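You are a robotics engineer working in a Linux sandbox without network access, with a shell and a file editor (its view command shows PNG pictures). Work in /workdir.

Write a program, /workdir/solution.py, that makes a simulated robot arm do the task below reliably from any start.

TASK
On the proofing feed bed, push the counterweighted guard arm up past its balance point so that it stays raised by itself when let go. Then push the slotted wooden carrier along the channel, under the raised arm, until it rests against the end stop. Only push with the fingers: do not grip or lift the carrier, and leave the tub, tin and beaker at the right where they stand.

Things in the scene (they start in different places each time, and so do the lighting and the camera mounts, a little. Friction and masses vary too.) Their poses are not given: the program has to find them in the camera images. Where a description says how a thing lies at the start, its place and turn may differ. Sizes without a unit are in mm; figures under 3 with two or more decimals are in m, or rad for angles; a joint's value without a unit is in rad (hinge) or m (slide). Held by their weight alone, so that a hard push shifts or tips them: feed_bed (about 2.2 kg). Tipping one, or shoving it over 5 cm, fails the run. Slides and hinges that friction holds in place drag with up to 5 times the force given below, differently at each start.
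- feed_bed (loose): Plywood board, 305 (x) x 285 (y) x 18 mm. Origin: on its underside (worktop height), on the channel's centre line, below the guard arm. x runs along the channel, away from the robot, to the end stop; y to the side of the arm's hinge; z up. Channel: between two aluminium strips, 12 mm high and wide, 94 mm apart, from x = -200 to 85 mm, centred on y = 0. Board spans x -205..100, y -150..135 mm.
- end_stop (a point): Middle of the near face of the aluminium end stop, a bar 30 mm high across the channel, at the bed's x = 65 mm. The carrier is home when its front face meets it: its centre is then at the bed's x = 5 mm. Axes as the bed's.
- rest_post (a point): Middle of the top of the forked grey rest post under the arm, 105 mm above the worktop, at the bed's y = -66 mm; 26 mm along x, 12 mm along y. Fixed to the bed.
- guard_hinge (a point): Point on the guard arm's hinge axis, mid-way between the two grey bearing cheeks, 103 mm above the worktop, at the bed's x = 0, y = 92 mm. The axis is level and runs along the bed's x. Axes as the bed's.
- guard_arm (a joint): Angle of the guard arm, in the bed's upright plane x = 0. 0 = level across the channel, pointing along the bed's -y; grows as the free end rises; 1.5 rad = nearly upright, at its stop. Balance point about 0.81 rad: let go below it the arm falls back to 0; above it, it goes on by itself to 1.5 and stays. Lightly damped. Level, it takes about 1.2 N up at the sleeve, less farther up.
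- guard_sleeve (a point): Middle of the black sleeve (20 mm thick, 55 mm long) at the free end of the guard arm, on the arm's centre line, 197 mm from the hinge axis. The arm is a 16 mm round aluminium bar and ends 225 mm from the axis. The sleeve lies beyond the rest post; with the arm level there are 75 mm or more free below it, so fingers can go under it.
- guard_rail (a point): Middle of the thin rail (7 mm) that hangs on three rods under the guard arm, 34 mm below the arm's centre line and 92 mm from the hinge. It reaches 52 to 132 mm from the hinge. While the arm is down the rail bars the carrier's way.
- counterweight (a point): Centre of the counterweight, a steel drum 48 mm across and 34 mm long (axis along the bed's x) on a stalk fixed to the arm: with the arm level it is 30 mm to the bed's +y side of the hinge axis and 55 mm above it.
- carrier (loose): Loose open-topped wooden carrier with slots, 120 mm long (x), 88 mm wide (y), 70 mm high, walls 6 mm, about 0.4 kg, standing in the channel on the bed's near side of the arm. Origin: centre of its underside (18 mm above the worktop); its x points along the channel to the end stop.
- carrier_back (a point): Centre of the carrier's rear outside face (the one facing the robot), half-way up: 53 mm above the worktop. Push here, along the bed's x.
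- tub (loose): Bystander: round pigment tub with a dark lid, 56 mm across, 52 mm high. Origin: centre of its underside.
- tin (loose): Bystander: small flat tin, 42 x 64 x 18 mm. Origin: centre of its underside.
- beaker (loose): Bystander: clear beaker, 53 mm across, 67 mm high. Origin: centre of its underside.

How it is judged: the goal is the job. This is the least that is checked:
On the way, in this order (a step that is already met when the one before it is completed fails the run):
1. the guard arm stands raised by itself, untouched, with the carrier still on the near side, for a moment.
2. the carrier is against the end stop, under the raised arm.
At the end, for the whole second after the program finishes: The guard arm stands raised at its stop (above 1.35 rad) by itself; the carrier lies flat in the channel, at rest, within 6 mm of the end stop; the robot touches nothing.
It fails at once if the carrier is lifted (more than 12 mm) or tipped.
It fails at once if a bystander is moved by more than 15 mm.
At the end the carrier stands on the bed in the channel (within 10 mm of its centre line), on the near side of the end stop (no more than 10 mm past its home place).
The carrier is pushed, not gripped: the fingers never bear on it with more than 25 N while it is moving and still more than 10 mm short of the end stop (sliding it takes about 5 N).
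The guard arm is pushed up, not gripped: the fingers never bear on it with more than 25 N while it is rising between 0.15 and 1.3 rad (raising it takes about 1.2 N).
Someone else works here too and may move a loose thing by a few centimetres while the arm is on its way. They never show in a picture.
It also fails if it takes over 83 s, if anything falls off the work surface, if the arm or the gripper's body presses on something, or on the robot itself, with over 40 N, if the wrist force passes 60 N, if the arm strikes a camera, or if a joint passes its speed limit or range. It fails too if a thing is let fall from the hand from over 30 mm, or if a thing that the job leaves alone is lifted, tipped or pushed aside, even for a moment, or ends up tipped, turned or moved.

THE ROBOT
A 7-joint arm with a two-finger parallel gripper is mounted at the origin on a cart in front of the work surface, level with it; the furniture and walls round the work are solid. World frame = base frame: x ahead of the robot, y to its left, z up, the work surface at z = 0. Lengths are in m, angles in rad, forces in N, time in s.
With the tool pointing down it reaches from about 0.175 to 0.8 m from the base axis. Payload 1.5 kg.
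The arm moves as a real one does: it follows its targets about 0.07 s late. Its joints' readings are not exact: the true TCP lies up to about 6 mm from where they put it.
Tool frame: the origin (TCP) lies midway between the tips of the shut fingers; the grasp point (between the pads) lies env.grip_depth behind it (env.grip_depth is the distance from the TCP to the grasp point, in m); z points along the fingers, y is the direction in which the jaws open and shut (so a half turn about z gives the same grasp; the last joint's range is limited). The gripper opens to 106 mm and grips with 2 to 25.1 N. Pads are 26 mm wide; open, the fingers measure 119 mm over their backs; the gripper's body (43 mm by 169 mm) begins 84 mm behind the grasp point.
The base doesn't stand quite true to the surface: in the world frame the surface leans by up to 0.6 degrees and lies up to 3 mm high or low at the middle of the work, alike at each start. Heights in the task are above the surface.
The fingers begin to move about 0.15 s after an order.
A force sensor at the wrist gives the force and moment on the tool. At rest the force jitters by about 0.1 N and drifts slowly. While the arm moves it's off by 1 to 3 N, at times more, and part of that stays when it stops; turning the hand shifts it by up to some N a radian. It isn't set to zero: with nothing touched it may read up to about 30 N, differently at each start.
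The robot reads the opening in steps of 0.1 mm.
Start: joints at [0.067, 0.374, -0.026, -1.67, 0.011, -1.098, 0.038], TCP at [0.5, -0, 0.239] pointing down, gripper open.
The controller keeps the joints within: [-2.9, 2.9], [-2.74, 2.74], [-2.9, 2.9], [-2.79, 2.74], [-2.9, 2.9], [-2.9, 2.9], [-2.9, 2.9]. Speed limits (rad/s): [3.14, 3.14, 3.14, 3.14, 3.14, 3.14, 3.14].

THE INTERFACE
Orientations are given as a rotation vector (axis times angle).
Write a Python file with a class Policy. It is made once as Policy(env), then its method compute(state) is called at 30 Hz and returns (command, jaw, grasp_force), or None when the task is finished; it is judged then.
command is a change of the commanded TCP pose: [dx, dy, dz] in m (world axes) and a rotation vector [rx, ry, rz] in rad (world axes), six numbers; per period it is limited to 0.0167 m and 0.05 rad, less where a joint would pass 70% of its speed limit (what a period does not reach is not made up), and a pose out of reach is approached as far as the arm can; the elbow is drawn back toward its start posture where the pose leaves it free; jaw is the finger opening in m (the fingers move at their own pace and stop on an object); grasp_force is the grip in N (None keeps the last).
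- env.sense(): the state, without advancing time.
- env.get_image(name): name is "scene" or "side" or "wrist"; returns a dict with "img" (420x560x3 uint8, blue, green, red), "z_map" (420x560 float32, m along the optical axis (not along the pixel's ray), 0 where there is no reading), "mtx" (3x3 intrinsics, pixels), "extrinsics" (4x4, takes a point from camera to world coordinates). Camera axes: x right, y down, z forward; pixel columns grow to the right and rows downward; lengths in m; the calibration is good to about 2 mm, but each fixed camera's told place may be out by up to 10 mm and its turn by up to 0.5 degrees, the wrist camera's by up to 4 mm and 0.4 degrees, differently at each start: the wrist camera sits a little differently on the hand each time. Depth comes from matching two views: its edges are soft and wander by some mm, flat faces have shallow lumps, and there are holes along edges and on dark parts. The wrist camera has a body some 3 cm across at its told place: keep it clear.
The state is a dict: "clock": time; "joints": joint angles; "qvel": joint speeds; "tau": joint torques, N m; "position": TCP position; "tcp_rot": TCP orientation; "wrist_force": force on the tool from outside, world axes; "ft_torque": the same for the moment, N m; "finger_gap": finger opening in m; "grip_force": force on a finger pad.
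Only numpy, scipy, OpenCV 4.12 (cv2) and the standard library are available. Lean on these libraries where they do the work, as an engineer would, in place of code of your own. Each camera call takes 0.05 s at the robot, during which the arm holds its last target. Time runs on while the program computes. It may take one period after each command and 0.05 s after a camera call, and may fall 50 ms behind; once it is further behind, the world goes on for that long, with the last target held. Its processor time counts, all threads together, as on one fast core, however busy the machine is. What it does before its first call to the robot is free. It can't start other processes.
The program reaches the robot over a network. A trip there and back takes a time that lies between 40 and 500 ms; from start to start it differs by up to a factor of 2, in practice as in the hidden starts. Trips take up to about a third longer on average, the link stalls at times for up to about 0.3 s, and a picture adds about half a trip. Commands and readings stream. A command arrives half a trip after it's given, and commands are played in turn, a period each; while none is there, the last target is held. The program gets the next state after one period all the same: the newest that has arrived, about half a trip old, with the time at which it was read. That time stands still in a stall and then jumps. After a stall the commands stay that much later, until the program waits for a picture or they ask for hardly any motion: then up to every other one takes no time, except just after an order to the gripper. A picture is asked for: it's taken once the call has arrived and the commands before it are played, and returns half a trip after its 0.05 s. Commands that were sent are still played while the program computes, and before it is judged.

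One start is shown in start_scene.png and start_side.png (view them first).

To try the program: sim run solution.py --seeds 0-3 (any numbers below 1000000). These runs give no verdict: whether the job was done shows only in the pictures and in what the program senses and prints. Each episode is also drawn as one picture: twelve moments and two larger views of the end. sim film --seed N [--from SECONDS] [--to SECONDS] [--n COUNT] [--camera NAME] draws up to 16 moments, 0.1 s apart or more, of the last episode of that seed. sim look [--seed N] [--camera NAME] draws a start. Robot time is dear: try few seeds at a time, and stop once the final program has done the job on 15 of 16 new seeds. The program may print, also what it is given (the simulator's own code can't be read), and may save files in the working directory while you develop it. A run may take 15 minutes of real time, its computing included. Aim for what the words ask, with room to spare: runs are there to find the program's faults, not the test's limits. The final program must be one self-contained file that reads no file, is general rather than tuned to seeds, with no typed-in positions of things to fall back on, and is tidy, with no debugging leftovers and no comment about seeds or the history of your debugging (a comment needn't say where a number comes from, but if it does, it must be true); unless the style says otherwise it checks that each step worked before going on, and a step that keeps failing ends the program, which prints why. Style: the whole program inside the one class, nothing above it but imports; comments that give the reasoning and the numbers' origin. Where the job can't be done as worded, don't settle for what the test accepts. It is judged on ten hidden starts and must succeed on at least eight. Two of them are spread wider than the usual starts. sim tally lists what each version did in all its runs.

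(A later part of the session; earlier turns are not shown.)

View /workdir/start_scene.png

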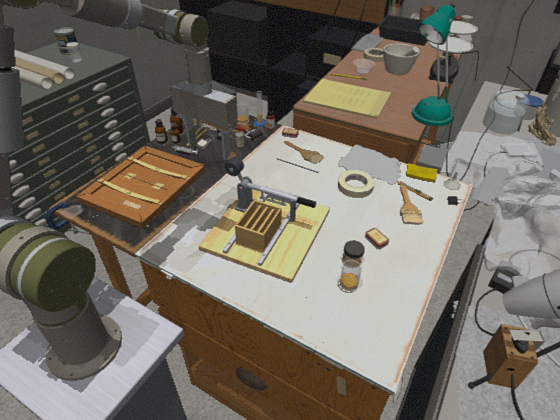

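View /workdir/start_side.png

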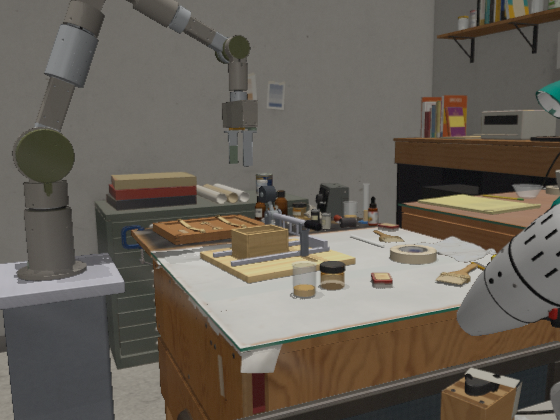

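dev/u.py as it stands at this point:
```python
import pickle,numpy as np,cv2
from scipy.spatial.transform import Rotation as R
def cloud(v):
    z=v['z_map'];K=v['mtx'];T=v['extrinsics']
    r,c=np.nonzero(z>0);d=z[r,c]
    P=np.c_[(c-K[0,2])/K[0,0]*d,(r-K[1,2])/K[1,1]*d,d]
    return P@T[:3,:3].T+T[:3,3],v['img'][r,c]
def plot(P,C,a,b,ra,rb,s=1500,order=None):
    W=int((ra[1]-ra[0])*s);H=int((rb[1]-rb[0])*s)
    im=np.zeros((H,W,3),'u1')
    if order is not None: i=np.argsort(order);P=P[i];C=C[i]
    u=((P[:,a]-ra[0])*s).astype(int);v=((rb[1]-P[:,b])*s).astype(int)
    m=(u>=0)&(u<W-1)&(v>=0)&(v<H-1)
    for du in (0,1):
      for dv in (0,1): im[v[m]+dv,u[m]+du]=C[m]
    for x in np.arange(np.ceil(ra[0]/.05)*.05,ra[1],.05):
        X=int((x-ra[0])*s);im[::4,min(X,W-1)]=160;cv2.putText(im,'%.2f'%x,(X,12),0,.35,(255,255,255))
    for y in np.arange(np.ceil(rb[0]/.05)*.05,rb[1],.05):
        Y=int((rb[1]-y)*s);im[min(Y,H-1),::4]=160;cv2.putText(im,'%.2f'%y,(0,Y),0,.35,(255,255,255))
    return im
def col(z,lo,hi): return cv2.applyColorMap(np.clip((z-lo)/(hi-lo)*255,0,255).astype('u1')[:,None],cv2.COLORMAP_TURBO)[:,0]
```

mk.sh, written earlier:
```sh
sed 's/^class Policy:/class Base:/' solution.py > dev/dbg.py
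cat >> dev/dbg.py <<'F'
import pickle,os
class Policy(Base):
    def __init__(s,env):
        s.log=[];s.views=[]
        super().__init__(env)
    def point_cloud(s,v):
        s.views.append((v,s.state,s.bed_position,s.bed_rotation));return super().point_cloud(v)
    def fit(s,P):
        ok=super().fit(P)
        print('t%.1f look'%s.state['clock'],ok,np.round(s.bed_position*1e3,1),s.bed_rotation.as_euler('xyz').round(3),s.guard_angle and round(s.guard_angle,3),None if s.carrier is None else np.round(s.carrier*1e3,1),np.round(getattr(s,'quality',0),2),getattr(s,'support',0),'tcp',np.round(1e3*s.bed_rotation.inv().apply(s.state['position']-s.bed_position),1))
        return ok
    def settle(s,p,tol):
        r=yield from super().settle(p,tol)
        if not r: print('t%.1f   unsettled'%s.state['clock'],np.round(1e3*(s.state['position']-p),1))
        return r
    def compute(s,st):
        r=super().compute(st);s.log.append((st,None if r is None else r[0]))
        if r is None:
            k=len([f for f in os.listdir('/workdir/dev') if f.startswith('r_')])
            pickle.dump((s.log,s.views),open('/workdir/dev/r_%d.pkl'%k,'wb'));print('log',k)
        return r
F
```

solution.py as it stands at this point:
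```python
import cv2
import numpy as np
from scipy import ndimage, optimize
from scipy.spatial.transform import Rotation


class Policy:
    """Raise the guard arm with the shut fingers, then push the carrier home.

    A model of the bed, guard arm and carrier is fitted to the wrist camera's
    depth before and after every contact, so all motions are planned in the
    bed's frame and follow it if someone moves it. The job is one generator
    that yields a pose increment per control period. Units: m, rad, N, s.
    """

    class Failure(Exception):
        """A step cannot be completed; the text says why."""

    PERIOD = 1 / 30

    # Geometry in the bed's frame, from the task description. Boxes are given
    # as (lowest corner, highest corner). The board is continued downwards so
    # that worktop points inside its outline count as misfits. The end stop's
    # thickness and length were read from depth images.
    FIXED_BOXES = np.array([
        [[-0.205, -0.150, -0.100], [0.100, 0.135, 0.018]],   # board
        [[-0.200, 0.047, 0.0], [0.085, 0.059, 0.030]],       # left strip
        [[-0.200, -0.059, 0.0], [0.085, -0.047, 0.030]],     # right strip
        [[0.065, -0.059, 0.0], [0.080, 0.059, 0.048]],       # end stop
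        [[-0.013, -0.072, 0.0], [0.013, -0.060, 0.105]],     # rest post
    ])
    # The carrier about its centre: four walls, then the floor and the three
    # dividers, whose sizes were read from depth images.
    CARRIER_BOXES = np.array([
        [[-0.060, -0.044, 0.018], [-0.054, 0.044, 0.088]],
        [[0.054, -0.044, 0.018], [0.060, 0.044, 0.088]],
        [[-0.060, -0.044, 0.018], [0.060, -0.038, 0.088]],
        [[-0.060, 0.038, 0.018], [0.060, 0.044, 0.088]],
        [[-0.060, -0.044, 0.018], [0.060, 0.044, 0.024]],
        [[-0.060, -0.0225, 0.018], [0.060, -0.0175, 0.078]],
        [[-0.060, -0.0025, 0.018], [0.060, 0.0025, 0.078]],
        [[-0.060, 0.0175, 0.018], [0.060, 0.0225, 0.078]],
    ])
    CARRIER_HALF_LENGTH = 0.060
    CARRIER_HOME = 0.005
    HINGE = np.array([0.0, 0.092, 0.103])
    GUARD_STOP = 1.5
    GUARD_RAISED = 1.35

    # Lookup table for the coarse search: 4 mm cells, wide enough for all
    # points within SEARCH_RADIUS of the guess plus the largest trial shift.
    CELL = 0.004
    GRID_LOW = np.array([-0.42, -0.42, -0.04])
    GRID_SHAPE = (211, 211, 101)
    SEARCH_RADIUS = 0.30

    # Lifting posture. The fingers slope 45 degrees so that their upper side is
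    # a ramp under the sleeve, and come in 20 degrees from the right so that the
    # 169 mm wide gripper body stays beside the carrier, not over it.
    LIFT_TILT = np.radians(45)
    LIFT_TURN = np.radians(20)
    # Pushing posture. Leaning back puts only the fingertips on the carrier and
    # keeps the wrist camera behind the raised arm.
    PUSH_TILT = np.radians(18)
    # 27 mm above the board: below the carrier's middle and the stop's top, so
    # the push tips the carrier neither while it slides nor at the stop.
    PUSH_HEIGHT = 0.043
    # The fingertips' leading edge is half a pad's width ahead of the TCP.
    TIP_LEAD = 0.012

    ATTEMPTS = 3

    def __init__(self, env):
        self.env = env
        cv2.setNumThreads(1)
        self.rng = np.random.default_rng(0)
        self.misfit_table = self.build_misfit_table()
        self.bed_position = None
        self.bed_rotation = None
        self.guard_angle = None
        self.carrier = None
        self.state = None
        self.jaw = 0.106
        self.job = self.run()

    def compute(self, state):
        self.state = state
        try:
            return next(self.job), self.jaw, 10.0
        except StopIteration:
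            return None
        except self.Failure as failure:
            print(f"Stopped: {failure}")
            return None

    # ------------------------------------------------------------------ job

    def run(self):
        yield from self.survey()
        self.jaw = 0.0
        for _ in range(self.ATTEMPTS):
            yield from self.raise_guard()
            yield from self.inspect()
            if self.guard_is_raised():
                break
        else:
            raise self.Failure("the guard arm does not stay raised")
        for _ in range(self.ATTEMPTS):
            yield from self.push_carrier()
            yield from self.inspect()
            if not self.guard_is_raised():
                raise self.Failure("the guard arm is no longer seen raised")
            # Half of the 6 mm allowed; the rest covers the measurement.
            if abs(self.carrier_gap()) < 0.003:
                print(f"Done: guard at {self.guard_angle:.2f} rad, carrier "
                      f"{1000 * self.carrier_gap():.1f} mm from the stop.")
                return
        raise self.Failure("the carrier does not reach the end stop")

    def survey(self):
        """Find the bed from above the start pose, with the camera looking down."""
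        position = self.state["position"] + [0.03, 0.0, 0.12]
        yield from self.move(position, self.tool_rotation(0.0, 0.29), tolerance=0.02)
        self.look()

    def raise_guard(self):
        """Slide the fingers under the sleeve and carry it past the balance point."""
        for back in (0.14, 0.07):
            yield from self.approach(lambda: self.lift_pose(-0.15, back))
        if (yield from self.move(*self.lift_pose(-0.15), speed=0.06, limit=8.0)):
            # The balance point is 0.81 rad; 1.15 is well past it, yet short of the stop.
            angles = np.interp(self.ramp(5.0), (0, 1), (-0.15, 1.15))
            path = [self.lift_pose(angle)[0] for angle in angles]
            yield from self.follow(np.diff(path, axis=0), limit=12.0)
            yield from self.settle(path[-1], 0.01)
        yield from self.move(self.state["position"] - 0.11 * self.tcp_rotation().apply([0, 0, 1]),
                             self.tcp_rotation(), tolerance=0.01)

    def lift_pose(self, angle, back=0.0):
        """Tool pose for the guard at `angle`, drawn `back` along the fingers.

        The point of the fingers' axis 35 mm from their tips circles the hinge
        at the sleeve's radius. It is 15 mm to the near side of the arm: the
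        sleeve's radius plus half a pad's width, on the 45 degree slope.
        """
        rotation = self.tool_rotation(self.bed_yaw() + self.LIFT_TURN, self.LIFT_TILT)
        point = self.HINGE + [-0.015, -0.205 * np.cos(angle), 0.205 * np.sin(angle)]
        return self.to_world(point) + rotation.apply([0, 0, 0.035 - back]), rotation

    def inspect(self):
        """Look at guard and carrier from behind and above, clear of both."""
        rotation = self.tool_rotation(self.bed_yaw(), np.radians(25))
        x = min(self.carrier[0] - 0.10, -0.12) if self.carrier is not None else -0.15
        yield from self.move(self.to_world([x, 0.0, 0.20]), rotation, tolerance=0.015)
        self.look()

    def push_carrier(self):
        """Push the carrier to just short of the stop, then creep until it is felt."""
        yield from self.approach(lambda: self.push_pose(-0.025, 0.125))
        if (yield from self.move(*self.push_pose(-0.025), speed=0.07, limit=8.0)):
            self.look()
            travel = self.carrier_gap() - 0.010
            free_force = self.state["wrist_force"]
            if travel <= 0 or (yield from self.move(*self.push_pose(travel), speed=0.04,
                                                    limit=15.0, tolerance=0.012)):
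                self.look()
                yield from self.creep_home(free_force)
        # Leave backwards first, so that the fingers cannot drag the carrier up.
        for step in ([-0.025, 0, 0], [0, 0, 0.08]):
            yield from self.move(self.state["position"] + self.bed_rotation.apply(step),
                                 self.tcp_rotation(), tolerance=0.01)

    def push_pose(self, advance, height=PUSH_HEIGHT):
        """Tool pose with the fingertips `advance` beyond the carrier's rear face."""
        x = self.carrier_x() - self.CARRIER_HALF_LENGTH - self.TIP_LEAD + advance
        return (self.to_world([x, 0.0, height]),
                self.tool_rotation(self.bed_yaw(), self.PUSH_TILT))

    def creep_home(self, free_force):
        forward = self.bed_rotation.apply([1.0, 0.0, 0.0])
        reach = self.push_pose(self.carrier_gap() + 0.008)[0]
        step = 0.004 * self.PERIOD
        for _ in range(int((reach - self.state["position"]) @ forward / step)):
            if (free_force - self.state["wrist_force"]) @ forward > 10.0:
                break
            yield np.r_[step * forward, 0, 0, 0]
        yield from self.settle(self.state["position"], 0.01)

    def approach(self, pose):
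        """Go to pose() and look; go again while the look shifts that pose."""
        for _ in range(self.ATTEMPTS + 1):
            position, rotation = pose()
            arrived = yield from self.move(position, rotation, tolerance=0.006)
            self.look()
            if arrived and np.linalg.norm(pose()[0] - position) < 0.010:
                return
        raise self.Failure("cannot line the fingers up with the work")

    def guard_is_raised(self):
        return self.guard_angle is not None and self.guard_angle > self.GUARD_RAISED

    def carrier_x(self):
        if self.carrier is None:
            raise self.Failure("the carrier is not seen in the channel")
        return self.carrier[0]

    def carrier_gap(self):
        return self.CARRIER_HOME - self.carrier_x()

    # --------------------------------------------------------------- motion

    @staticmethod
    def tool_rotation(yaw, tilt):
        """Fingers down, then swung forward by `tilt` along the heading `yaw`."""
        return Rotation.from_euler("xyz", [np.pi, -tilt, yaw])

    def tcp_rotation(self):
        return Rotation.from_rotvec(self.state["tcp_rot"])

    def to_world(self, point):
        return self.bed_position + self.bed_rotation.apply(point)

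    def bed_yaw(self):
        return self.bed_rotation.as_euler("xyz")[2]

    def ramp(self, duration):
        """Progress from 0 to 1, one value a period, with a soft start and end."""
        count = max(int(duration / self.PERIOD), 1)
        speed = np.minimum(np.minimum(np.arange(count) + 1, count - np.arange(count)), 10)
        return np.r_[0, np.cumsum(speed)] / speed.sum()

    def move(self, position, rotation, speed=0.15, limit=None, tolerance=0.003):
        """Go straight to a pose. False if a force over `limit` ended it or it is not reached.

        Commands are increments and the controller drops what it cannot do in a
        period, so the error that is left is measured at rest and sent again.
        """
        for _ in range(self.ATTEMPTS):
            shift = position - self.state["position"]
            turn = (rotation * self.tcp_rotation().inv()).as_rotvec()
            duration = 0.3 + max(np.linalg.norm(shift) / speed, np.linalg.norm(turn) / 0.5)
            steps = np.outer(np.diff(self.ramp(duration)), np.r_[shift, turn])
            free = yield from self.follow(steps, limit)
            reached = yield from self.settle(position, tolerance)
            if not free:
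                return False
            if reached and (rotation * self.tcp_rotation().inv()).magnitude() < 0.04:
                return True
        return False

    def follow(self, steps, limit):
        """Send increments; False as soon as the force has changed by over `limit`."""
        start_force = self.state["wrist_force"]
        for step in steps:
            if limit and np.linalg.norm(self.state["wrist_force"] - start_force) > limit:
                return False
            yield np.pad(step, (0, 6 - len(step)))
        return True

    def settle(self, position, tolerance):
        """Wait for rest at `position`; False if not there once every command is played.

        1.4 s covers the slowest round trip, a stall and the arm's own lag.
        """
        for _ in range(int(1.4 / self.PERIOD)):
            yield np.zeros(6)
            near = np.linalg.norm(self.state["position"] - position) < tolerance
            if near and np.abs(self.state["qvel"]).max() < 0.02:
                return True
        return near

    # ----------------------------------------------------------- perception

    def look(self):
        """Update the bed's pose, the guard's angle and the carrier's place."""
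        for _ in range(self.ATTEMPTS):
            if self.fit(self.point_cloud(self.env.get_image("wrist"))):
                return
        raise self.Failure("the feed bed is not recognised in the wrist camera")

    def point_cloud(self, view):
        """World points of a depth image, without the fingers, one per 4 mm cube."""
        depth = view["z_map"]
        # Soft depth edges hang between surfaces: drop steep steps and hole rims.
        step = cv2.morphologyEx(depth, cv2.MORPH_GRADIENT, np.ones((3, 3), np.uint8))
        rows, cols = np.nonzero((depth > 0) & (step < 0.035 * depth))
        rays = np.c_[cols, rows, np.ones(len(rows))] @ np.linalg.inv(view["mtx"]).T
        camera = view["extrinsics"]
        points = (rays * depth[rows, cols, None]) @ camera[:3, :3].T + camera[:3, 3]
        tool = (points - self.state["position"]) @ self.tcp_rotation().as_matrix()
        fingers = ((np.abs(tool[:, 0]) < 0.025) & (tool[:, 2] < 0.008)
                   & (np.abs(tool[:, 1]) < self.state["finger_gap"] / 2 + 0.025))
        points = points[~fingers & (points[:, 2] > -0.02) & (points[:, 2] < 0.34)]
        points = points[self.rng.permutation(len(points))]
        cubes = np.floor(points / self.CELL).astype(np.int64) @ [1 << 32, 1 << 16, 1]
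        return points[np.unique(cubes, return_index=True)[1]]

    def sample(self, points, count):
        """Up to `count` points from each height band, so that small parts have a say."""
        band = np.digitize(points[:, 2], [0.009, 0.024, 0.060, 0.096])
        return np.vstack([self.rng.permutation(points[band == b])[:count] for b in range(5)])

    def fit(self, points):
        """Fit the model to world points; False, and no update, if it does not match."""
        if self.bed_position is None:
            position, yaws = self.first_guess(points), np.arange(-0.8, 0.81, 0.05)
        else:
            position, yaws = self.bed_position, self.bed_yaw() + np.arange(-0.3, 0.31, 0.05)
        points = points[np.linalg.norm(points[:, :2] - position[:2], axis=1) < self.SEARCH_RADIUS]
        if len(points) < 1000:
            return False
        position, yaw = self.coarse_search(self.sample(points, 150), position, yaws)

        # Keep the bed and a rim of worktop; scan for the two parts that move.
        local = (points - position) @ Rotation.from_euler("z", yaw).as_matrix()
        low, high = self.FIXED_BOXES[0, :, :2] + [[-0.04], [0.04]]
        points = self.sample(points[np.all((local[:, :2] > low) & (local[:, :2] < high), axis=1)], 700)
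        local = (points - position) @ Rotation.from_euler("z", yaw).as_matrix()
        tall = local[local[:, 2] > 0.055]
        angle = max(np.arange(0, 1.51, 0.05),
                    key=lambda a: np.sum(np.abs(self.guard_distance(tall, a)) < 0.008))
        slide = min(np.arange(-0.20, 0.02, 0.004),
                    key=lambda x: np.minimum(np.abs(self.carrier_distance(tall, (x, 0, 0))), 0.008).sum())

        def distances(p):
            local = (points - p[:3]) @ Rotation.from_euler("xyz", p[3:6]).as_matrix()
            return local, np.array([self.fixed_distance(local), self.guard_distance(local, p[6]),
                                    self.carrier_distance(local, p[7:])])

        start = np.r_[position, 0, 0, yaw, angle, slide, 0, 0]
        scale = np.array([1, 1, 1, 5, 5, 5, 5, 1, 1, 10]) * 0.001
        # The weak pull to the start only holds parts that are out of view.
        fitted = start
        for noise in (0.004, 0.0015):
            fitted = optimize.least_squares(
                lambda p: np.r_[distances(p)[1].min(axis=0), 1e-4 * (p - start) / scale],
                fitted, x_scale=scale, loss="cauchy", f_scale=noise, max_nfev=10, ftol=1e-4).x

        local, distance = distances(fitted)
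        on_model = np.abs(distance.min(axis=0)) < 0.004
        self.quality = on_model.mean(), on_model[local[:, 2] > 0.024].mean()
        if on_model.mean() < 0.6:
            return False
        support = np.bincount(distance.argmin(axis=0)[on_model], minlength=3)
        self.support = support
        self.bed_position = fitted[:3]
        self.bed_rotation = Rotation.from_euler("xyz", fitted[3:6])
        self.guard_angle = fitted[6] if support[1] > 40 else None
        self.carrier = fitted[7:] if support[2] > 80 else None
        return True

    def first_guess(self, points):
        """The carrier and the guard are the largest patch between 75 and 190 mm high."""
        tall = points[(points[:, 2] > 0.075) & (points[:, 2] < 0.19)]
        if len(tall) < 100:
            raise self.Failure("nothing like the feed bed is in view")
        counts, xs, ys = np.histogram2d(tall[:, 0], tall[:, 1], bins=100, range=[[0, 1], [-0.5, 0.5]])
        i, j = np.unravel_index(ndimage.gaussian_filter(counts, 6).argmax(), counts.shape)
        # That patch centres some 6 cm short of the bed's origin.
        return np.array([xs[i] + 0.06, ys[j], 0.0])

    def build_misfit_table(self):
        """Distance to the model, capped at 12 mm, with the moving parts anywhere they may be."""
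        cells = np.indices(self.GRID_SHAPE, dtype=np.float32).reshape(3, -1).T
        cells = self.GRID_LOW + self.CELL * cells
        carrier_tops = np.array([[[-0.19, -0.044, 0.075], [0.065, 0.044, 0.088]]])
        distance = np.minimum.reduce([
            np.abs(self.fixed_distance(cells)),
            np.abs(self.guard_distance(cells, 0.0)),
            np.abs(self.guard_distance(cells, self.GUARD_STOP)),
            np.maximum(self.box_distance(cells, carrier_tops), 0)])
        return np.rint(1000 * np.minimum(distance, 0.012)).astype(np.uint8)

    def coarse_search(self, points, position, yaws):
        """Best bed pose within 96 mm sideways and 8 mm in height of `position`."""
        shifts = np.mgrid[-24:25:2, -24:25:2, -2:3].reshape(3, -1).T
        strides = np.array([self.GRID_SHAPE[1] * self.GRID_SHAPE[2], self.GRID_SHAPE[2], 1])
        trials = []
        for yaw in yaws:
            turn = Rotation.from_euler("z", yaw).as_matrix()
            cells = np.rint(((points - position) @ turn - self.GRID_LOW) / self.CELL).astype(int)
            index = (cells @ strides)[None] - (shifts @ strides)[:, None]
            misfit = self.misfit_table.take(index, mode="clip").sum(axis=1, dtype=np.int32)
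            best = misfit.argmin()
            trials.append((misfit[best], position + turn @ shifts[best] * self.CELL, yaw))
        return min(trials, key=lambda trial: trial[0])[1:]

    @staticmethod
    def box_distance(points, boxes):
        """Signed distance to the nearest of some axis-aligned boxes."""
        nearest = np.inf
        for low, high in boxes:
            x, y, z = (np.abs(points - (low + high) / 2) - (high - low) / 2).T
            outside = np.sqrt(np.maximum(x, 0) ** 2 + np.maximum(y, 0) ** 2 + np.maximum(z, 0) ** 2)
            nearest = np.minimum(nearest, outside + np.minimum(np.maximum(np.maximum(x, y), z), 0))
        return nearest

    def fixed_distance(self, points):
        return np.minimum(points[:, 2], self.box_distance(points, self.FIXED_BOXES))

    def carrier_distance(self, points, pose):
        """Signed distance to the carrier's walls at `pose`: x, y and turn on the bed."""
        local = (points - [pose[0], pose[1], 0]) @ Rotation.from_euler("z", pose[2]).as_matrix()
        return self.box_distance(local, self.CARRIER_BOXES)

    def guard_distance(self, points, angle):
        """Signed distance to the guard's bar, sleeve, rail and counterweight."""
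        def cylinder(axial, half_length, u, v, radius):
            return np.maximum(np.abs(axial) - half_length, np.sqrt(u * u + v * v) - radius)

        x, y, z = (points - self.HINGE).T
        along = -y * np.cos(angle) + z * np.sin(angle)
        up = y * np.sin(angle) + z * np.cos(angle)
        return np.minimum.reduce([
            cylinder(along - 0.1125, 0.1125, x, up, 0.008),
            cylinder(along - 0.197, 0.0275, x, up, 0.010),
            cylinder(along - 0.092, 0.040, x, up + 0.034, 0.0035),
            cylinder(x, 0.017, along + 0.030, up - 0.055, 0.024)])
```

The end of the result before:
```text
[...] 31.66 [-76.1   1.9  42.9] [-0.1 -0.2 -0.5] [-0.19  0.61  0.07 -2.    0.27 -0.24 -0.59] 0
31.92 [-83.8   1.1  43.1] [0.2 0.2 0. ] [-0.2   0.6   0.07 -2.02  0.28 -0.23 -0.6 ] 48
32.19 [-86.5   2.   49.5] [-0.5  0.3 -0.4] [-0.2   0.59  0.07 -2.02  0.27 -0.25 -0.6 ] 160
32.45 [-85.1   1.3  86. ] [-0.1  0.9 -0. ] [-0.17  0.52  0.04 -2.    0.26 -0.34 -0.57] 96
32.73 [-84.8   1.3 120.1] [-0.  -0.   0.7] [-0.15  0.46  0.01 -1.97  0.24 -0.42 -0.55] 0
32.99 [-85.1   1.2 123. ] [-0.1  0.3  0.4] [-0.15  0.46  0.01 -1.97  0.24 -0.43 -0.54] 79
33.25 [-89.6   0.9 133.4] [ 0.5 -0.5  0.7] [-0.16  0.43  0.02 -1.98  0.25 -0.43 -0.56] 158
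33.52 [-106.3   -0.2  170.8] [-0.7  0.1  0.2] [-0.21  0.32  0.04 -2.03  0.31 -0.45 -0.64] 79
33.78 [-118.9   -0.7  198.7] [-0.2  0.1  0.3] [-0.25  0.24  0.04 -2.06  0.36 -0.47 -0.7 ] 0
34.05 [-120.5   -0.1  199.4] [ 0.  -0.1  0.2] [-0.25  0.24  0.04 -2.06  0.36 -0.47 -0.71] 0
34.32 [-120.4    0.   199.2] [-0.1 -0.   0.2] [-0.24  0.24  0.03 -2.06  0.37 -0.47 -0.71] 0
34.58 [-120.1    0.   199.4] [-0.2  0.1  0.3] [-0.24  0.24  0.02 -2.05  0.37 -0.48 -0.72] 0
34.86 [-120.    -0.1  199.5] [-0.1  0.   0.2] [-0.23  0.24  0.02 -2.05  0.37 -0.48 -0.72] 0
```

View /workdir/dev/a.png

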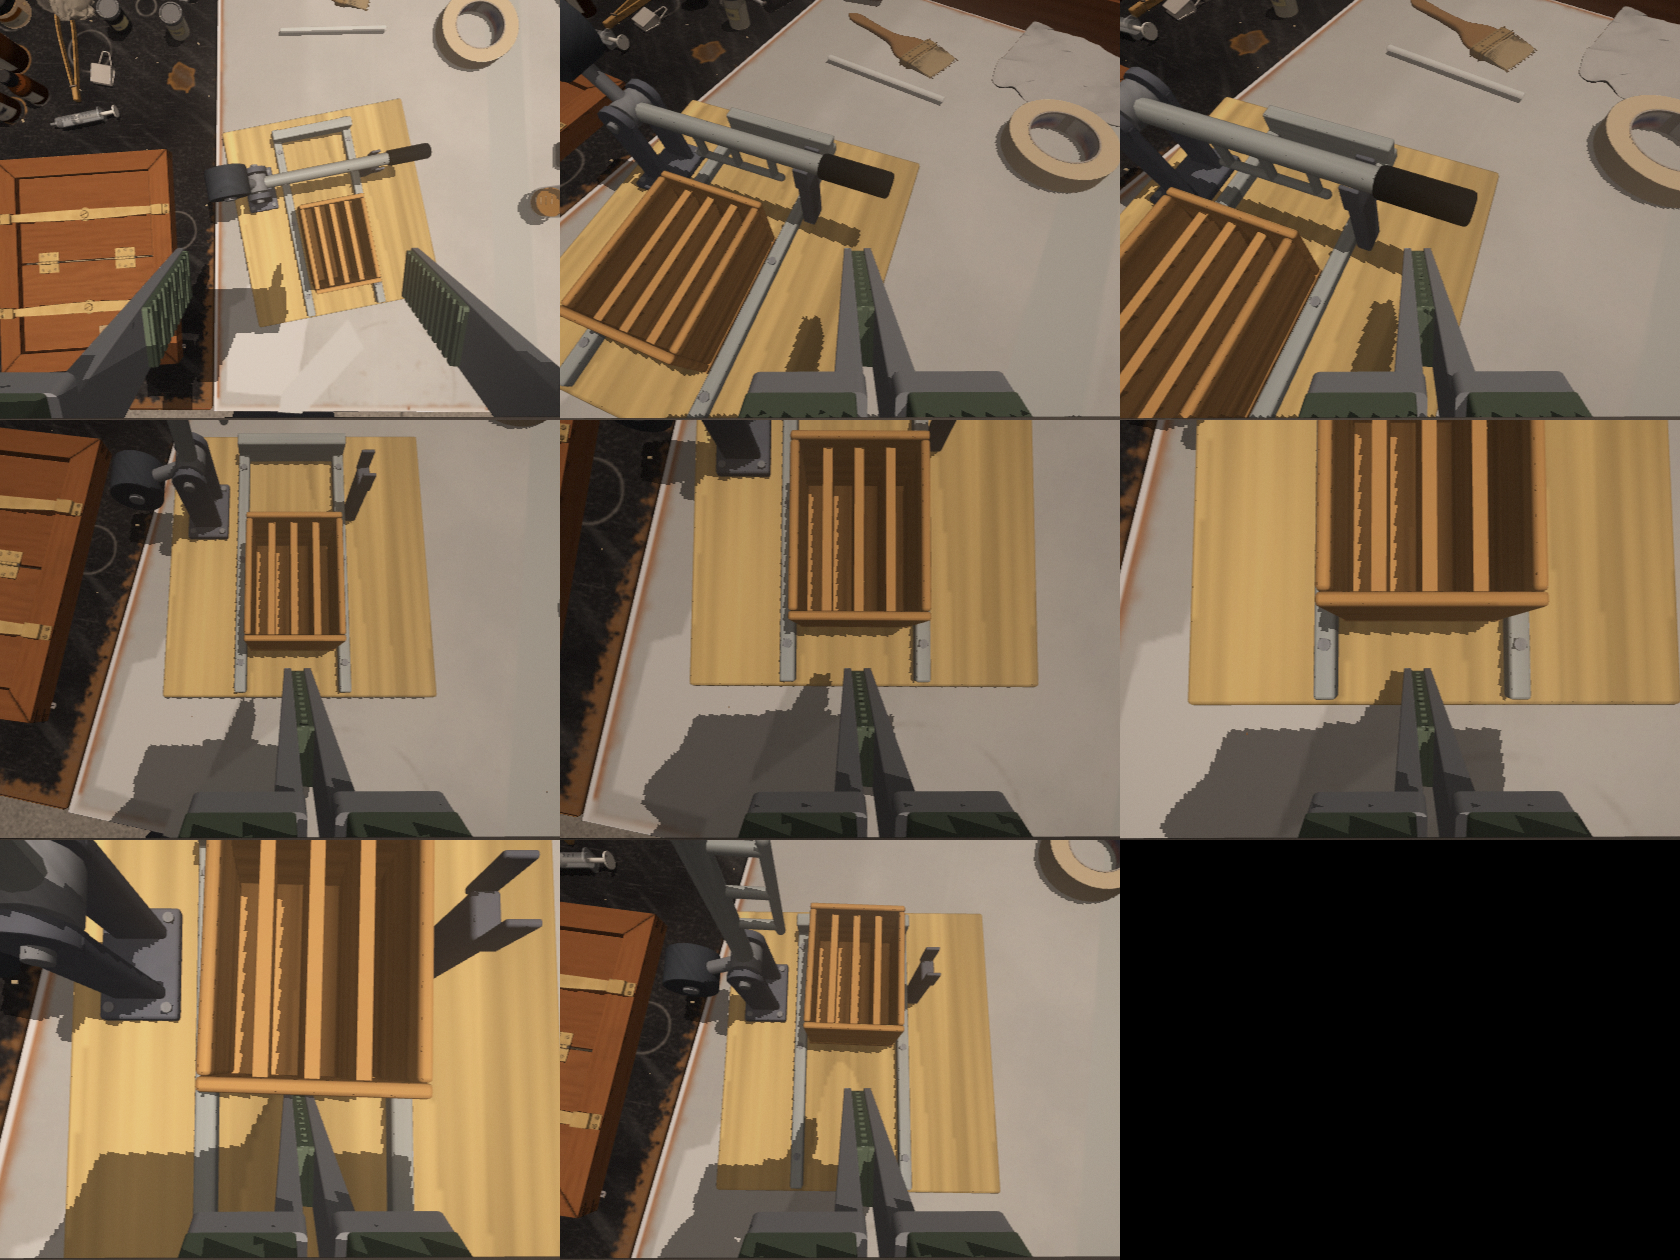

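```bash
cd /workdir; cat > dev/v3.py <<'E'
from u import *
log,views=pickle.load(open('dev/r_0.pkl','rb'))
v,s,_,_=views[0];P,C=cloud(v);T=R.from_rotvec(s['tcp_rot']).inv().apply(P-s['position']);m=(T[:,2]<.02)&(T[:,1]>.03)&(T[:,1]<.075)
a=plot(T[m],C[m]*2,0,2,(-.05,.05),(-.12,.02),5000)
v,s,_,_=views[3];P,C=cloud(v);T=R.from_rotvec(s['tcp_rot']).inv().apply(P-s['position']);m=(T[:,2]<.02)&(abs(T[:,0])<.025)
b=plot(T[m],col(T[m,0],-.02,.02),1,2,(-.05,.05),(-.12,.02),5000)
Ls=[]
for i in (1,2,3):
    P,C=cloud(views[i][0]);Ls.append(views[i+1][3].inv().apply(P-views[i+1][2]))
L=np.vstack(Ls);m=(L[:,1]>.066)&(L[:,1]<.12)&(L[:,2]<.13);m2=(L[:,0]<-.011)&(L[:,0]>-.03)
c=plot(L[m],col(L[m,1],.06,.12),0,2,(-.05,.05),(0,.14),5000)
d=plot(L[m2],col(L[m2,0],-.03,-.01),1,2,(.05,.15),(0,.14),5000)
cv2.imwrite('dev/a.png',np.hstack([x[:699,:499] for x in(a,b,c,d)]))
E
python3 dev/v3.py
```

View /workdir/dev/a.png

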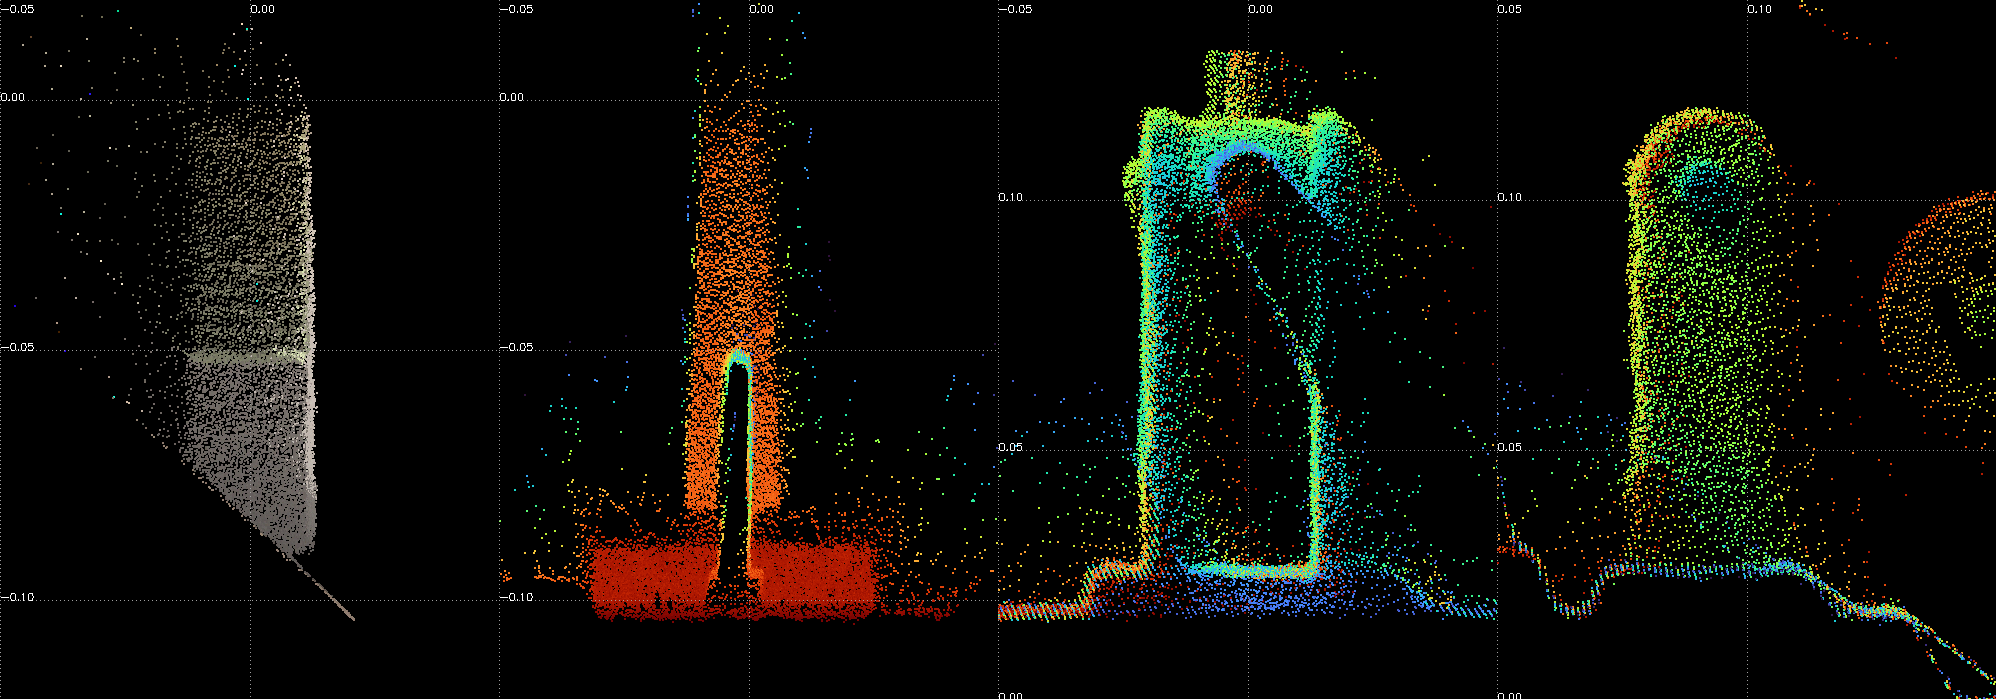

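```bash
cd /workdir; python3 - <<'E'
s=open('solution.py').read()
def rep(a,b):
    global s
    assert s.count(a)==1,a
    s=s.replace(a,b)
def block(a,b,new):
    global s
    i=s.index(a);j=s.index(b,i);s=s[:i]+new+s[j:]
rep("""The end stop's
    # thickness and length were read from depth images.""","""The end stop's
    # thickness and length and the bearing's sizes were read from depth images.""")
rep("""# rest post
""","""# rest post
        [[-0.021, 0.076, 0.0], [-0.013, 0.108, 0.116]],      # near bearing cheek
        [[0.013, 0.076, 0.0], [0.021, 0.108, 0.116]],        # far bearing cheek
        [[-0.032, 0.070, 0.0], [0.032, 0.114, 0.026]],       # bearing's foot
""")
rep("# 27 mm above","# 25 mm above")
rep("""        self.state = None
""","""        self.drag = np.zeros(3)
        self.state = None
""")
block("    def survey(self)","    def guard_is_raised",'''    def survey(self):
        """Find the bed from above the start pose.

        The camera is pitched 0.29 rad on the hand, so this tilt makes it look
        straight down; 12 cm higher it takes in about 0.6 by 0.8 m of worktop.
        """
        position = self.state["position"] + [0.03, 0.0, 0.12]
        yield from self.move(position, self.tool_rotation(0.0, 0.29), tolerance=0.02)
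        for _ in range(self.ATTEMPTS):
            points = self.capture()
            for guess in self.first_guesses(points):
                if (self.fit(points, guess, np.arange(-0.8, 0.81, 0.05))
                        and self.guard_angle is not None and self.carrier is not None):
                    return
        raise self.Failure("the feed bed with its guard arm and carrier is not found")

    def raise_guard(self):
        """Slide the fingers under the sleeve and carry it past the balance point."""
        # At the first angle the fingers pass about 1 cm under the sleeve. The
        # last is well past the balance point (0.81 rad), yet short of the stop.
        first, last = -0.13, 1.15
        yield from self.approach(lambda: self.lift_pose(first, back=0.15))
        yield from self.approach(lambda: self.lift_pose(first, back=0.08), speed=0.06, limit=8.0)
        if (yield from self.move(*self.lift_pose(first), speed=0.05, limit=8.0, tolerance=0.004)):
            path = [self.lift_pose(angle)[0] for angle in first + (last - first) * self.ramp(6.0)]
            # Lifting takes 1.2 N, so 12 N is a collision; inspect() tells the outcome.
            yield from self.follow(np.diff(path, axis=0), limit=12.0)
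            yield from self.settle(path[-1], 0.01)
        yield from self.move_by(self.tcp_rotation().apply([0.0, 0.0, -0.11]))

    def lift_pose(self, angle, back=0.0):
        """Tool pose for the guard at `angle`, drawn `back` along the fingers.

        The point of the fingers' axis 42 mm from their tips circles the hinge
        at the sleeve. It is 15 mm to the near side of the arm: the sleeve's
        radius plus half a pad's width, on the 45 degree slope. The pads do not
        slip on that slope, so any forward drift would wedge them against the
        hinge; easing back 6 mm per radian prevents it. The radius shrinks as
        the contact rolls round to the outer side of that point.
        """
        rotation = self.tool_rotation(self.bed_yaw() + self.LIFT_TURN, self.LIFT_TILT)
        radius = 0.204 - 0.012 * angle
        point = self.HINGE + [-0.015 - 0.006 * angle, -radius * np.cos(angle), radius * np.sin(angle)]
        return self.to_world(point) + rotation.apply([0.0, 0.0, 0.042 - back]), rotation

    def inspect(self):
        """Look at the guard and the whole channel from behind and above, clear of both."""
        rotation = self.tool_rotation(self.bed_yaw(), np.radians(28))
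        yield from self.move(self.to_world([-0.16, 0.0, 0.21]), rotation, tolerance=0.015)
        self.look()

    def push_carrier(self):
        """Push the carrier to just short of the stop, then creep until the stop is felt."""
        # Coming down 4 cm behind the carrier misses it even if it has just been moved.
        yield from self.approach(lambda: self.push_pose(-0.040, height=0.125))
        yield from self.approach(lambda: self.push_pose(-0.040), speed=0.05, limit=8.0)
        free_force = self.state["wrist_force"]
        # The margin covers the camera's mounting error and the fit, some 4 mm each.
        margin = 0.012
        gap = self.carrier_gap()
        if (yield from self.move(*self.push_pose(-0.010), speed=0.04, limit=15.0, tolerance=0.006)
                ) and (yield from self.move(*self.push_pose(max(gap - margin, -0.005)),
                                            speed=0.025, limit=15.0, tolerance=0.008)):
            yield from self.creep(self.push_pose(gap + margin)[0], free_force)
        # Leave backwards first, so that the fingers cannot drag the carrier up.
        yield from self.move_by(self.bed_rotation.apply([-0.025, 0.0, 0.0]))
        yield from self.move_by([0.0, 0.0, 0.08])

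    def push_pose(self, advance, height=PUSH_HEIGHT):
        """Tool pose with the fingertips `advance` beyond the carrier's rear face."""
        x = self.carrier_x() - self.CARRIER_HALF_LENGTH - self.TIP_LEAD + advance
        return (self.to_world([x, 0.0, height]),
                self.tool_rotation(self.bed_yaw(), self.PUSH_TILT))

    def creep(self, farthest, free_force):
        """Advance along the channel until the push is clearly harder than sliding was.

        At 3 mm/s even the slowest link overshoots by only about 3 mm, which the
        arm's own give (measured: some 2.5 N/mm) takes up.
        """
        forward = self.bed_rotation.apply([1.0, 0.0, 0.0])
        at_stop = max(-self.drag @ forward, 3.0) + 4.0
        step = 0.003 * self.PERIOD
        for _ in range(int((farthest - self.state["position"]) @ forward / step)):
            if (free_force - self.state["wrist_force"]) @ forward > at_stop:
                return
            yield np.r_[step * forward, 0.0, 0.0, 0.0]

    def approach(self, pose, **motion):
        """Go to pose() and look; go again if the look shows that the work has moved."""
        for _ in range(self.ATTEMPTS + 1):
            position, rotation = pose()
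            arrived = yield from self.move(position, rotation, tolerance=0.006, **motion)
            if not arrived:
                yield from self.move_by(self.tcp_rotation().apply([0.0, 0.0, -0.08]))
            self.look()
            if arrived and np.linalg.norm(pose()[0] - position) < 0.010:
                return
        raise self.Failure("the fingers cannot be lined up with the work")

''')
rep('''    def follow(self, steps, limit):
        """Send increments; False as soon as the force has changed by over `limit`."""
        start_force = self.state["wrist_force"]
        for step in steps:
            if limit and np.linalg.norm(self.state["wrist_force"] - start_force) > limit:
                return False
            yield np.pad(step, (0, 6 - len(step)))
        return True
''','''    def move_by(self, shift):
        yield from self.move(self.state["position"] + shift, self.tcp_rotation(), tolerance=0.01)

    def follow(self, steps, limit):
        """Send increments; False as soon as the force has changed by over `limit`.

        The sensor is not zeroed, so only changes count. Their median is kept
        as the drag met on the way.
        """
        start_force = self.state["wrist_force"]
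        changes = []
        for step in steps:
            changes.append(self.state["wrist_force"] - start_force)
            if limit and np.linalg.norm(changes[-1]) > limit:
                return False
            yield np.pad(step, (0, 6 - len(step)))
        self.drag = np.median(changes, axis=0)
        return True
''')
rep('''            if self.fit(self.point_cloud(self.env.get_image("wrist"))):
                return
        raise self.Failure("the feed bed is not recognised in the wrist camera")
''','''            yaws = self.bed_yaw() + np.arange(-0.3, 0.31, 0.05)
            if self.fit(self.capture(), self.bed_position, yaws):
                return
        raise self.Failure("the feed bed is not recognised in the wrist camera")

    def capture(self):
        view = self.env.get_image("wrist")
        self.state = self.env.sense()
        return self.point_cloud(view)
''')
block("    def fit(self, points):","        points = points[np.linalg.norm",'''    def fit(self, points, position, yaws):
        """Fit the model near `position`; False, and no update, if it does not match."""
''')
block("        self.quality =","        self.bed_position = fitted",'''        self.quality = on_model.mean(), on_model[local[:, 2] > 0.035].mean()
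        # A level worktop matches anywhere, so the raised parts must match too.
        raised = local[:, 2] > 0.035
        if on_model.mean() < 0.7 or on_model[raised].sum() < max(0.6 * raised.sum(), 200):
            return False
        support = np.bincount(distance.argmin(axis=0)[on_model], minlength=3)
        self.support = support
''')
block("    def first_guess(","    def build_misfit",'''    def first_guesses(self, points):
        """Places for the bed, best first, from patches as tall as the carrier and guard."""
        tall = points[(points[:, 2] > 0.075) & (points[:, 2] < 0.19)]
        counts, xs, ys = np.histogram2d(tall[:, 0], tall[:, 1], bins=100, range=[[0, 1], [-0.5, 0.5]])
        density = ndimage.gaussian_filter(counts, 6)
        peaks = np.argwhere((density == ndimage.maximum_filter(density, 11)) & (density > 0))
        peaks = sorted(peaks, key=lambda peak: -density[tuple(peak)])[:3]
        # Carrier and guard together centre some 6 cm short of the bed's origin.
        return [np.array([xs[i] + 0.06, ys[j], 0.0]) for i, j in peaks]

''')
open('solution.py','w').write(s)
E
sed -i 's/def fit(s,P):/def fit(s,*P):/; s/super().fit(P)/super().fit(*P)/' dev/mk.sh; sh dev/mk.sh
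cat > dev/t2.py <<'E'
import sys,time;sys.path.insert(0,'/workdir')
from u import *
from solution import Policy
np.set_printoptions(suppress=True,linewidth=200)
p=Policy(None);rng=np.random.default_rng(1)
for k in sys.argv[1:]:
  log,views=pickle.load(open(f'dev/r_{k}.pkl','rb'))
  bp,bR=views[1][2:];y=bR.as_euler('xyz')[2]
  for i,(v,s,_,_) in enumerate(views):
    p.state=s;P=p.point_cloud(v)
    if i==0:
        for g in p.first_guesses(P)+[np.array([.55,.3,0]),np.array([.6,-.3,0]),np.array([.8,.1,0])]:
            p.quality=0;print('guess',(g-bp).round(3),p.fit(P,g,np.arange(-.8,.81,.05)),np.round(p.quality,2))
    for t in range(3):
        a=rng.uniform(0,7);ok=p.fit(P,bp+.055*np.array([np.cos(a),np.sin(a),0]),y+rng.uniform(-.2,.2)+np.arange(-.3,.31,.05))
        print(i,ok,np.round(1e3*(p.bed_position-bp),1),round(p.bed_yaw()-y,3),p.guard_angle and round(p.guard_angle,2),p.carrier.round(4),np.round(p.quality,2),p.support)
E
OPENBLAS_NUM_THREADS=1 python3 dev/t2.py 0
```

```text
guess [0.032 0.059 0.006] True [0.98 0.98]
guess [-0.068  0.349  0.006] False [0.76  nan]
guess [-0.018 -0.251  0.006] False [0.58 0.42]
guess [0.182 0.149 0.006] True [0.95 0.93]
0 True [-0.   0.1 -0. ] -0.001 -0.0 [-0.0984  0.0044  0.003 ] [0.98 0.98] [1799  502 1028]
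0 True [ 0.1  0.1 -0.1] -0.001 -0.0 [-0.0988  0.0003 -0.0189] [0.98 0.98] [1810  500 1007]
0 True [-0.  0.  0.] -0.001 -0.0 [-0.0983  0.0046  0.0024] [0.98 0.97] [1794  503 1028]
1 True [-2.8 -0.9 -0.2] -0.003 -0.0 [-0.0969 -0.0033  0.0725] [0.97 0.95] [1864  570  958]
1 True [-2.7 -1.  -0.1] -0.003 -0.0 [-0.0967 -0.0008  0.0012] [0.97 0.96] [1855  571  976]
1 True [-2.8 -0.9 -0.1] -0.004 -0.0 [-0.0965 -0.0009  0.0025] [0.97 0.96] [1858  576  972]
2 True [-2.8 -0.9  0. ] -0.003 -0.0 [-0.0971 -0.0009  0.0012] [0.98 0.96] [1898  459  911]
2 True [-2.9 -0.6  0. ] -0.003 -0.0 [-0.0972 -0.0012  0.0002] [0.98 0.96] [1915  463  889]
2 True [-2.9 -0.6  0. ] -0.003 -0.0 [-0.0975 -0.0145  0.3217] [0.91 0.84] [1896  462  679]
3 True [-1.2 -0.9  0.2] 0.0 1.5 [-0.0977 -0.0005 -0.0055] [0.97 0.96] [2037  247  633]
3 True [-1.2 -0.9  0.2] 0.0 1.5 [-0.0976 -0.0005 -0.006 ] [0.97 0.96] [2047  247  620]
3 True [-1.3 -1.1  0.2] -0.001 1.5 [-0.0975 -0.0005 -0.0041] [0.97 0.96] [2058  256  601]
4 True [-0.9 -0.9  0.7] 0.005 None [-0.0977 -0.0001 -0.0097] [0.99 0.98] [1626   30 1129]
4 True [-0.8 -0.8  0.8] 0.005 None [-0.0977 -0.     -0.0098] [0.98 0.98] [1609   26 1142]
4 True [-0.7 -0.7  0.8] 0.007 None [-0.1038 -0.     -0.0112] [0.98 0.98] [1605   26 1137]
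5 True [-4.6 -2.8  1.5] -0.005 None [-0.0933  0.0002  0.0003] [0.99 0.97] [1419    0 1193]
5 True [-3.2 -0.   1.4] 0.011 None [-0.0952 -0.0008 -0.0151] [0.99 0.97] [1424    0 1191]
5 True [-4.3 -2.6  1.4] -0.004 None [-0.0937  0.0001 -0.0005] [0.99 0.97] [1427    0 1189]
6 True [-1.2 -1.3  1.5] 0.0 0.88 [-0.0096 -0.0017 -0.0301] [0.98 0.96] [1802   61 1075]
6 True [-1.2 -1.1  1.4] 0.001 0.86 [-0.0097 -0.0018 -0.0305] [0.98 0.96] [1788   66 1078]
6 True [-1.2 -1.   1.5] 0.001 0.86 [-0.0095 -0.0019 -0.0304] [0.98 0.96] [1706   66 1106]
7 True [-1.4 -0.8  0.4] -0.0 1.5 [ 0.0034 -0.002  -0.0243] [0.95 0.94] [1898  397  806]
7 True [-1.4 -0.8  0.4] -0.0 1.5 [-0.0025 -0.0019 -0.0228] [0.96 0.93] [1884  407  817]
7 True [-1.3 -0.8  0.3] 0.002 1.5 [ 0.0032 -0.002  -0.0288] [0.96 0.94] [1874  418  811]
/workdir/solution.py:378: RuntimeWarning: Mean of empty slice.
  self.quality = on_model.mean(), on_model[local[:, 2] > 0.035].mean()
numpy/_core/_methods.py:144: RuntimeWarning: invalid value encountered in scalar divide
  ret = ret.dtype.type(ret / rcount)
```

```bash
cd /workdir; python3 - <<'E'
s=open('solution.py').read()
def rep(a,b):
    global s
    assert s.count(a)==1,a
    s=s.replace(a,b)
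def block(a,b,new):
    global s
    i=s.index(a);j=s.index(b,i);s=s[:i]+new+s[j:]
rep('''        slide = min(np.arange(-0.20, 0.02, 0.004),
                    key=lambda x: np.minimum(np.abs(self.carrier_distance(tall, (x, 0, 0))), 0.008).sum())
''','''        eye = Rotation.from_euler("z", -yaw).apply(self.camera_position - position)
        slide = min(np.arange(-0.20, 0.02, 0.003), key=lambda x: np.minimum(
            self.carrier_distance(tall, (x, 0, 0), self.carrier_faces(eye - [x, 0, 0])), 0.008).sum())
        faces = self.carrier_faces(eye - [slide, 0, 0])
''')
rep("self.carrier_distance(local, p[7:])","self.carrier_distance(local, p[7:], faces)")
block("        start = np.r_[position","        local, distance =",'''        # Unknowns: bed position and turn, guard angle, carrier x, y and turn.
        start = np.r_[position, 0, 0, yaw, angle, slide, 0, 0]
        scale = np.array([1, 1, 1, 5, 5, 5, 5, 1, 1, 10]) * 0.001
        # The strips leave the carrier 3 mm and 0.05 rad of play to either side.
        play = np.r_[np.full(8, np.inf), 0.004, 0.06]
        fitted = start
        for noise in (0.004, 0.0015):
            # The weak pull towards the start only holds parts that are out of view.
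            fitted = optimize.least_squares(
                lambda p: np.r_[distances(p)[1].min(axis=0), 1e-4 * (p - start) / scale],
                fitted, bounds=(-play, play), x_scale=scale, loss="cauchy", f_scale=noise,
                max_nfev=10, ftol=1e-4).x

''')
block("    def carrier_distance","    def guard_distance",'''    def carrier_faces(self, eye):
        """The carrier's faces that are turned to `eye`, as flat boxes.

        Without this the fit can settle on the hidden side of a wall, 6 mm off.
        """
        faces = []
        for box in self.CARRIER_BOXES:
            for axis in range(3):
                if not box[0, axis] <= eye[axis] <= box[1, axis]:
                    faces.append(box.copy())
                    faces[-1][:, axis] = np.clip(eye[axis], *box[:, axis])
        return faces

    def carrier_distance(self, points, pose, faces):
        """Distance to the carrier's `faces` at `pose`: x, y and turn on the bed."""
        local = (points - [pose[0], pose[1], 0]) @ Rotation.from_euler("z", pose[2]).as_matrix()
        return self.box_distance(local, faces)

''')
rep('''        camera = view["extrinsics"]
''','''        camera = view["extrinsics"]
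        self.camera_position = camera[:3, 3]
''')
rep('''        self.bed_position = None
''','''        self.camera_position = None
        self.bed_position = None
''')
rep('''        self.quality = on_model.mean(), on_model[local[:, 2] > 0.035].mean()
''','')
rep('''        self.support = support
''','')
rep('''does not stay raised")
''','''does not stay raised")
        # Two fingertips 4 cm apart keep the carrier square, so it meets the stop flush.
        self.jaw = 0.04
''')
rep('''            # Half of the 6 mm allowed; the rest covers the measurement.
            if abs(self.carrier_gap()) < 0.003:''','''            # Of the 6 mm allowed, 2 mm are kept for the measurement's error.
            if abs(self.carrier_gap()) < 0.004:''')
rep("Raise the guard arm with the shut fingers, then push the carrier home.","Push the guard arm up with the fingers, then push the carrier home.")
open('solution.py','w').write(s)
E
sed -i 's/,np.round(p.quality,2),p.support//; s/,np.round(p.quality,2))/)/' dev/t2.py; sed -i "s/np.round(getattr(s,'quality',0),2),getattr(s,'support',0),//" dev/mk.sh; sh dev/mk.sh
time OPENBLAS_NUM_THREADS=1 python3 dev/t2.py 0
```

```text
guess [0.032 0.059 0.006] True
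guess [-0.068  0.349  0.006] False
guess [-0.018 -0.251  0.006] False
guess [0.182 0.149 0.006] True
0 True [-0.   0.1 -0.1] -0.001 -0.0 [-0.0979 -0.0002 -0.0086]
0 True [ 0.2  0.1 -0.1] -0.001 -0.0 [-0.0982 -0.0002 -0.01  ]
0 True [ 0.  -0.  -0.1] -0.001 -0.0 [-0.0979 -0.0001 -0.0084]
1 True [-2.8 -0.9 -0.2] -0.003 -0.0 [-0.0969 -0.0008  0.0014]
1 True [-2.7 -1.  -0.2] -0.003 -0.0 [-0.0967 -0.0007  0.0006]
1 True [-2.8 -0.9 -0.1] -0.004 -0.0 [-0.0966 -0.0009  0.0016]
2 True [-2.7 -0.9 -0. ] -0.003 -0.0 [-0.0971 -0.0009  0.0012]
2 True [-2.9 -0.6  0. ] -0.003 -0.0 [-0.0972 -0.0012  0.    ]
2 True [-2.8 -0.8 -0. ] -0.002 -0.0 [-0.0971 -0.0009  0.0002]
3 True [-1.2 -0.9  0.2] 0.0 1.5 [-0.0977 -0.0004 -0.0032]
3 True [-1.2 -0.9  0.2] 0.0 1.5 [-0.0976 -0.0005 -0.005 ]
3 True [-1.3 -1.1  0.1] -0.001 1.5 [-0.0975 -0.0004 -0.0014]
4 True [-0.9 -0.9  0.7] 0.005 None [-0.0977 -0.0001 -0.0096]
4 True [-0.8 -0.8  0.8] 0.005 None [-0.0977 -0.     -0.0102]
4 True [-0.7 -0.6  0.8] 0.006 None [-0.0979 -0.0002 -0.0106]
5 True [-4.6 -2.8  1.4] -0.005 None [-0.0934  0.0002  0.0002]
5 True [-3.2 -0.1  1.4] 0.01 None [-0.0952 -0.0007 -0.0147]
5 True [-4.3 -2.6  1.4] -0.004 None [-0.0937  0.0001 -0.0007]
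6 True [-1.1 -1.2  1.4] 0.001 None [-0.0097 -0.0017 -0.0305]
6 True [-1.1 -1.   1.4] 0.002 None [-0.0098 -0.0019 -0.0313]
6 True [-1.1 -0.9  1.5] 0.002 None [-0.0097 -0.002  -0.0314]
7 True [-1.4 -0.8  0.3] -0.0 1.5 [ 0.0034 -0.002  -0.0255]
7 True [-1.4 -0.8  0.4] -0.0 1.5 [ 0.0034 -0.0019 -0.0229]
7 True [-1.2 -0.8  0.3] 0.003 1.5 [ 0.0032 -0.002  -0.0296]

real	0m12.985s
user	0m11.748s
sys	0m0.984s
```

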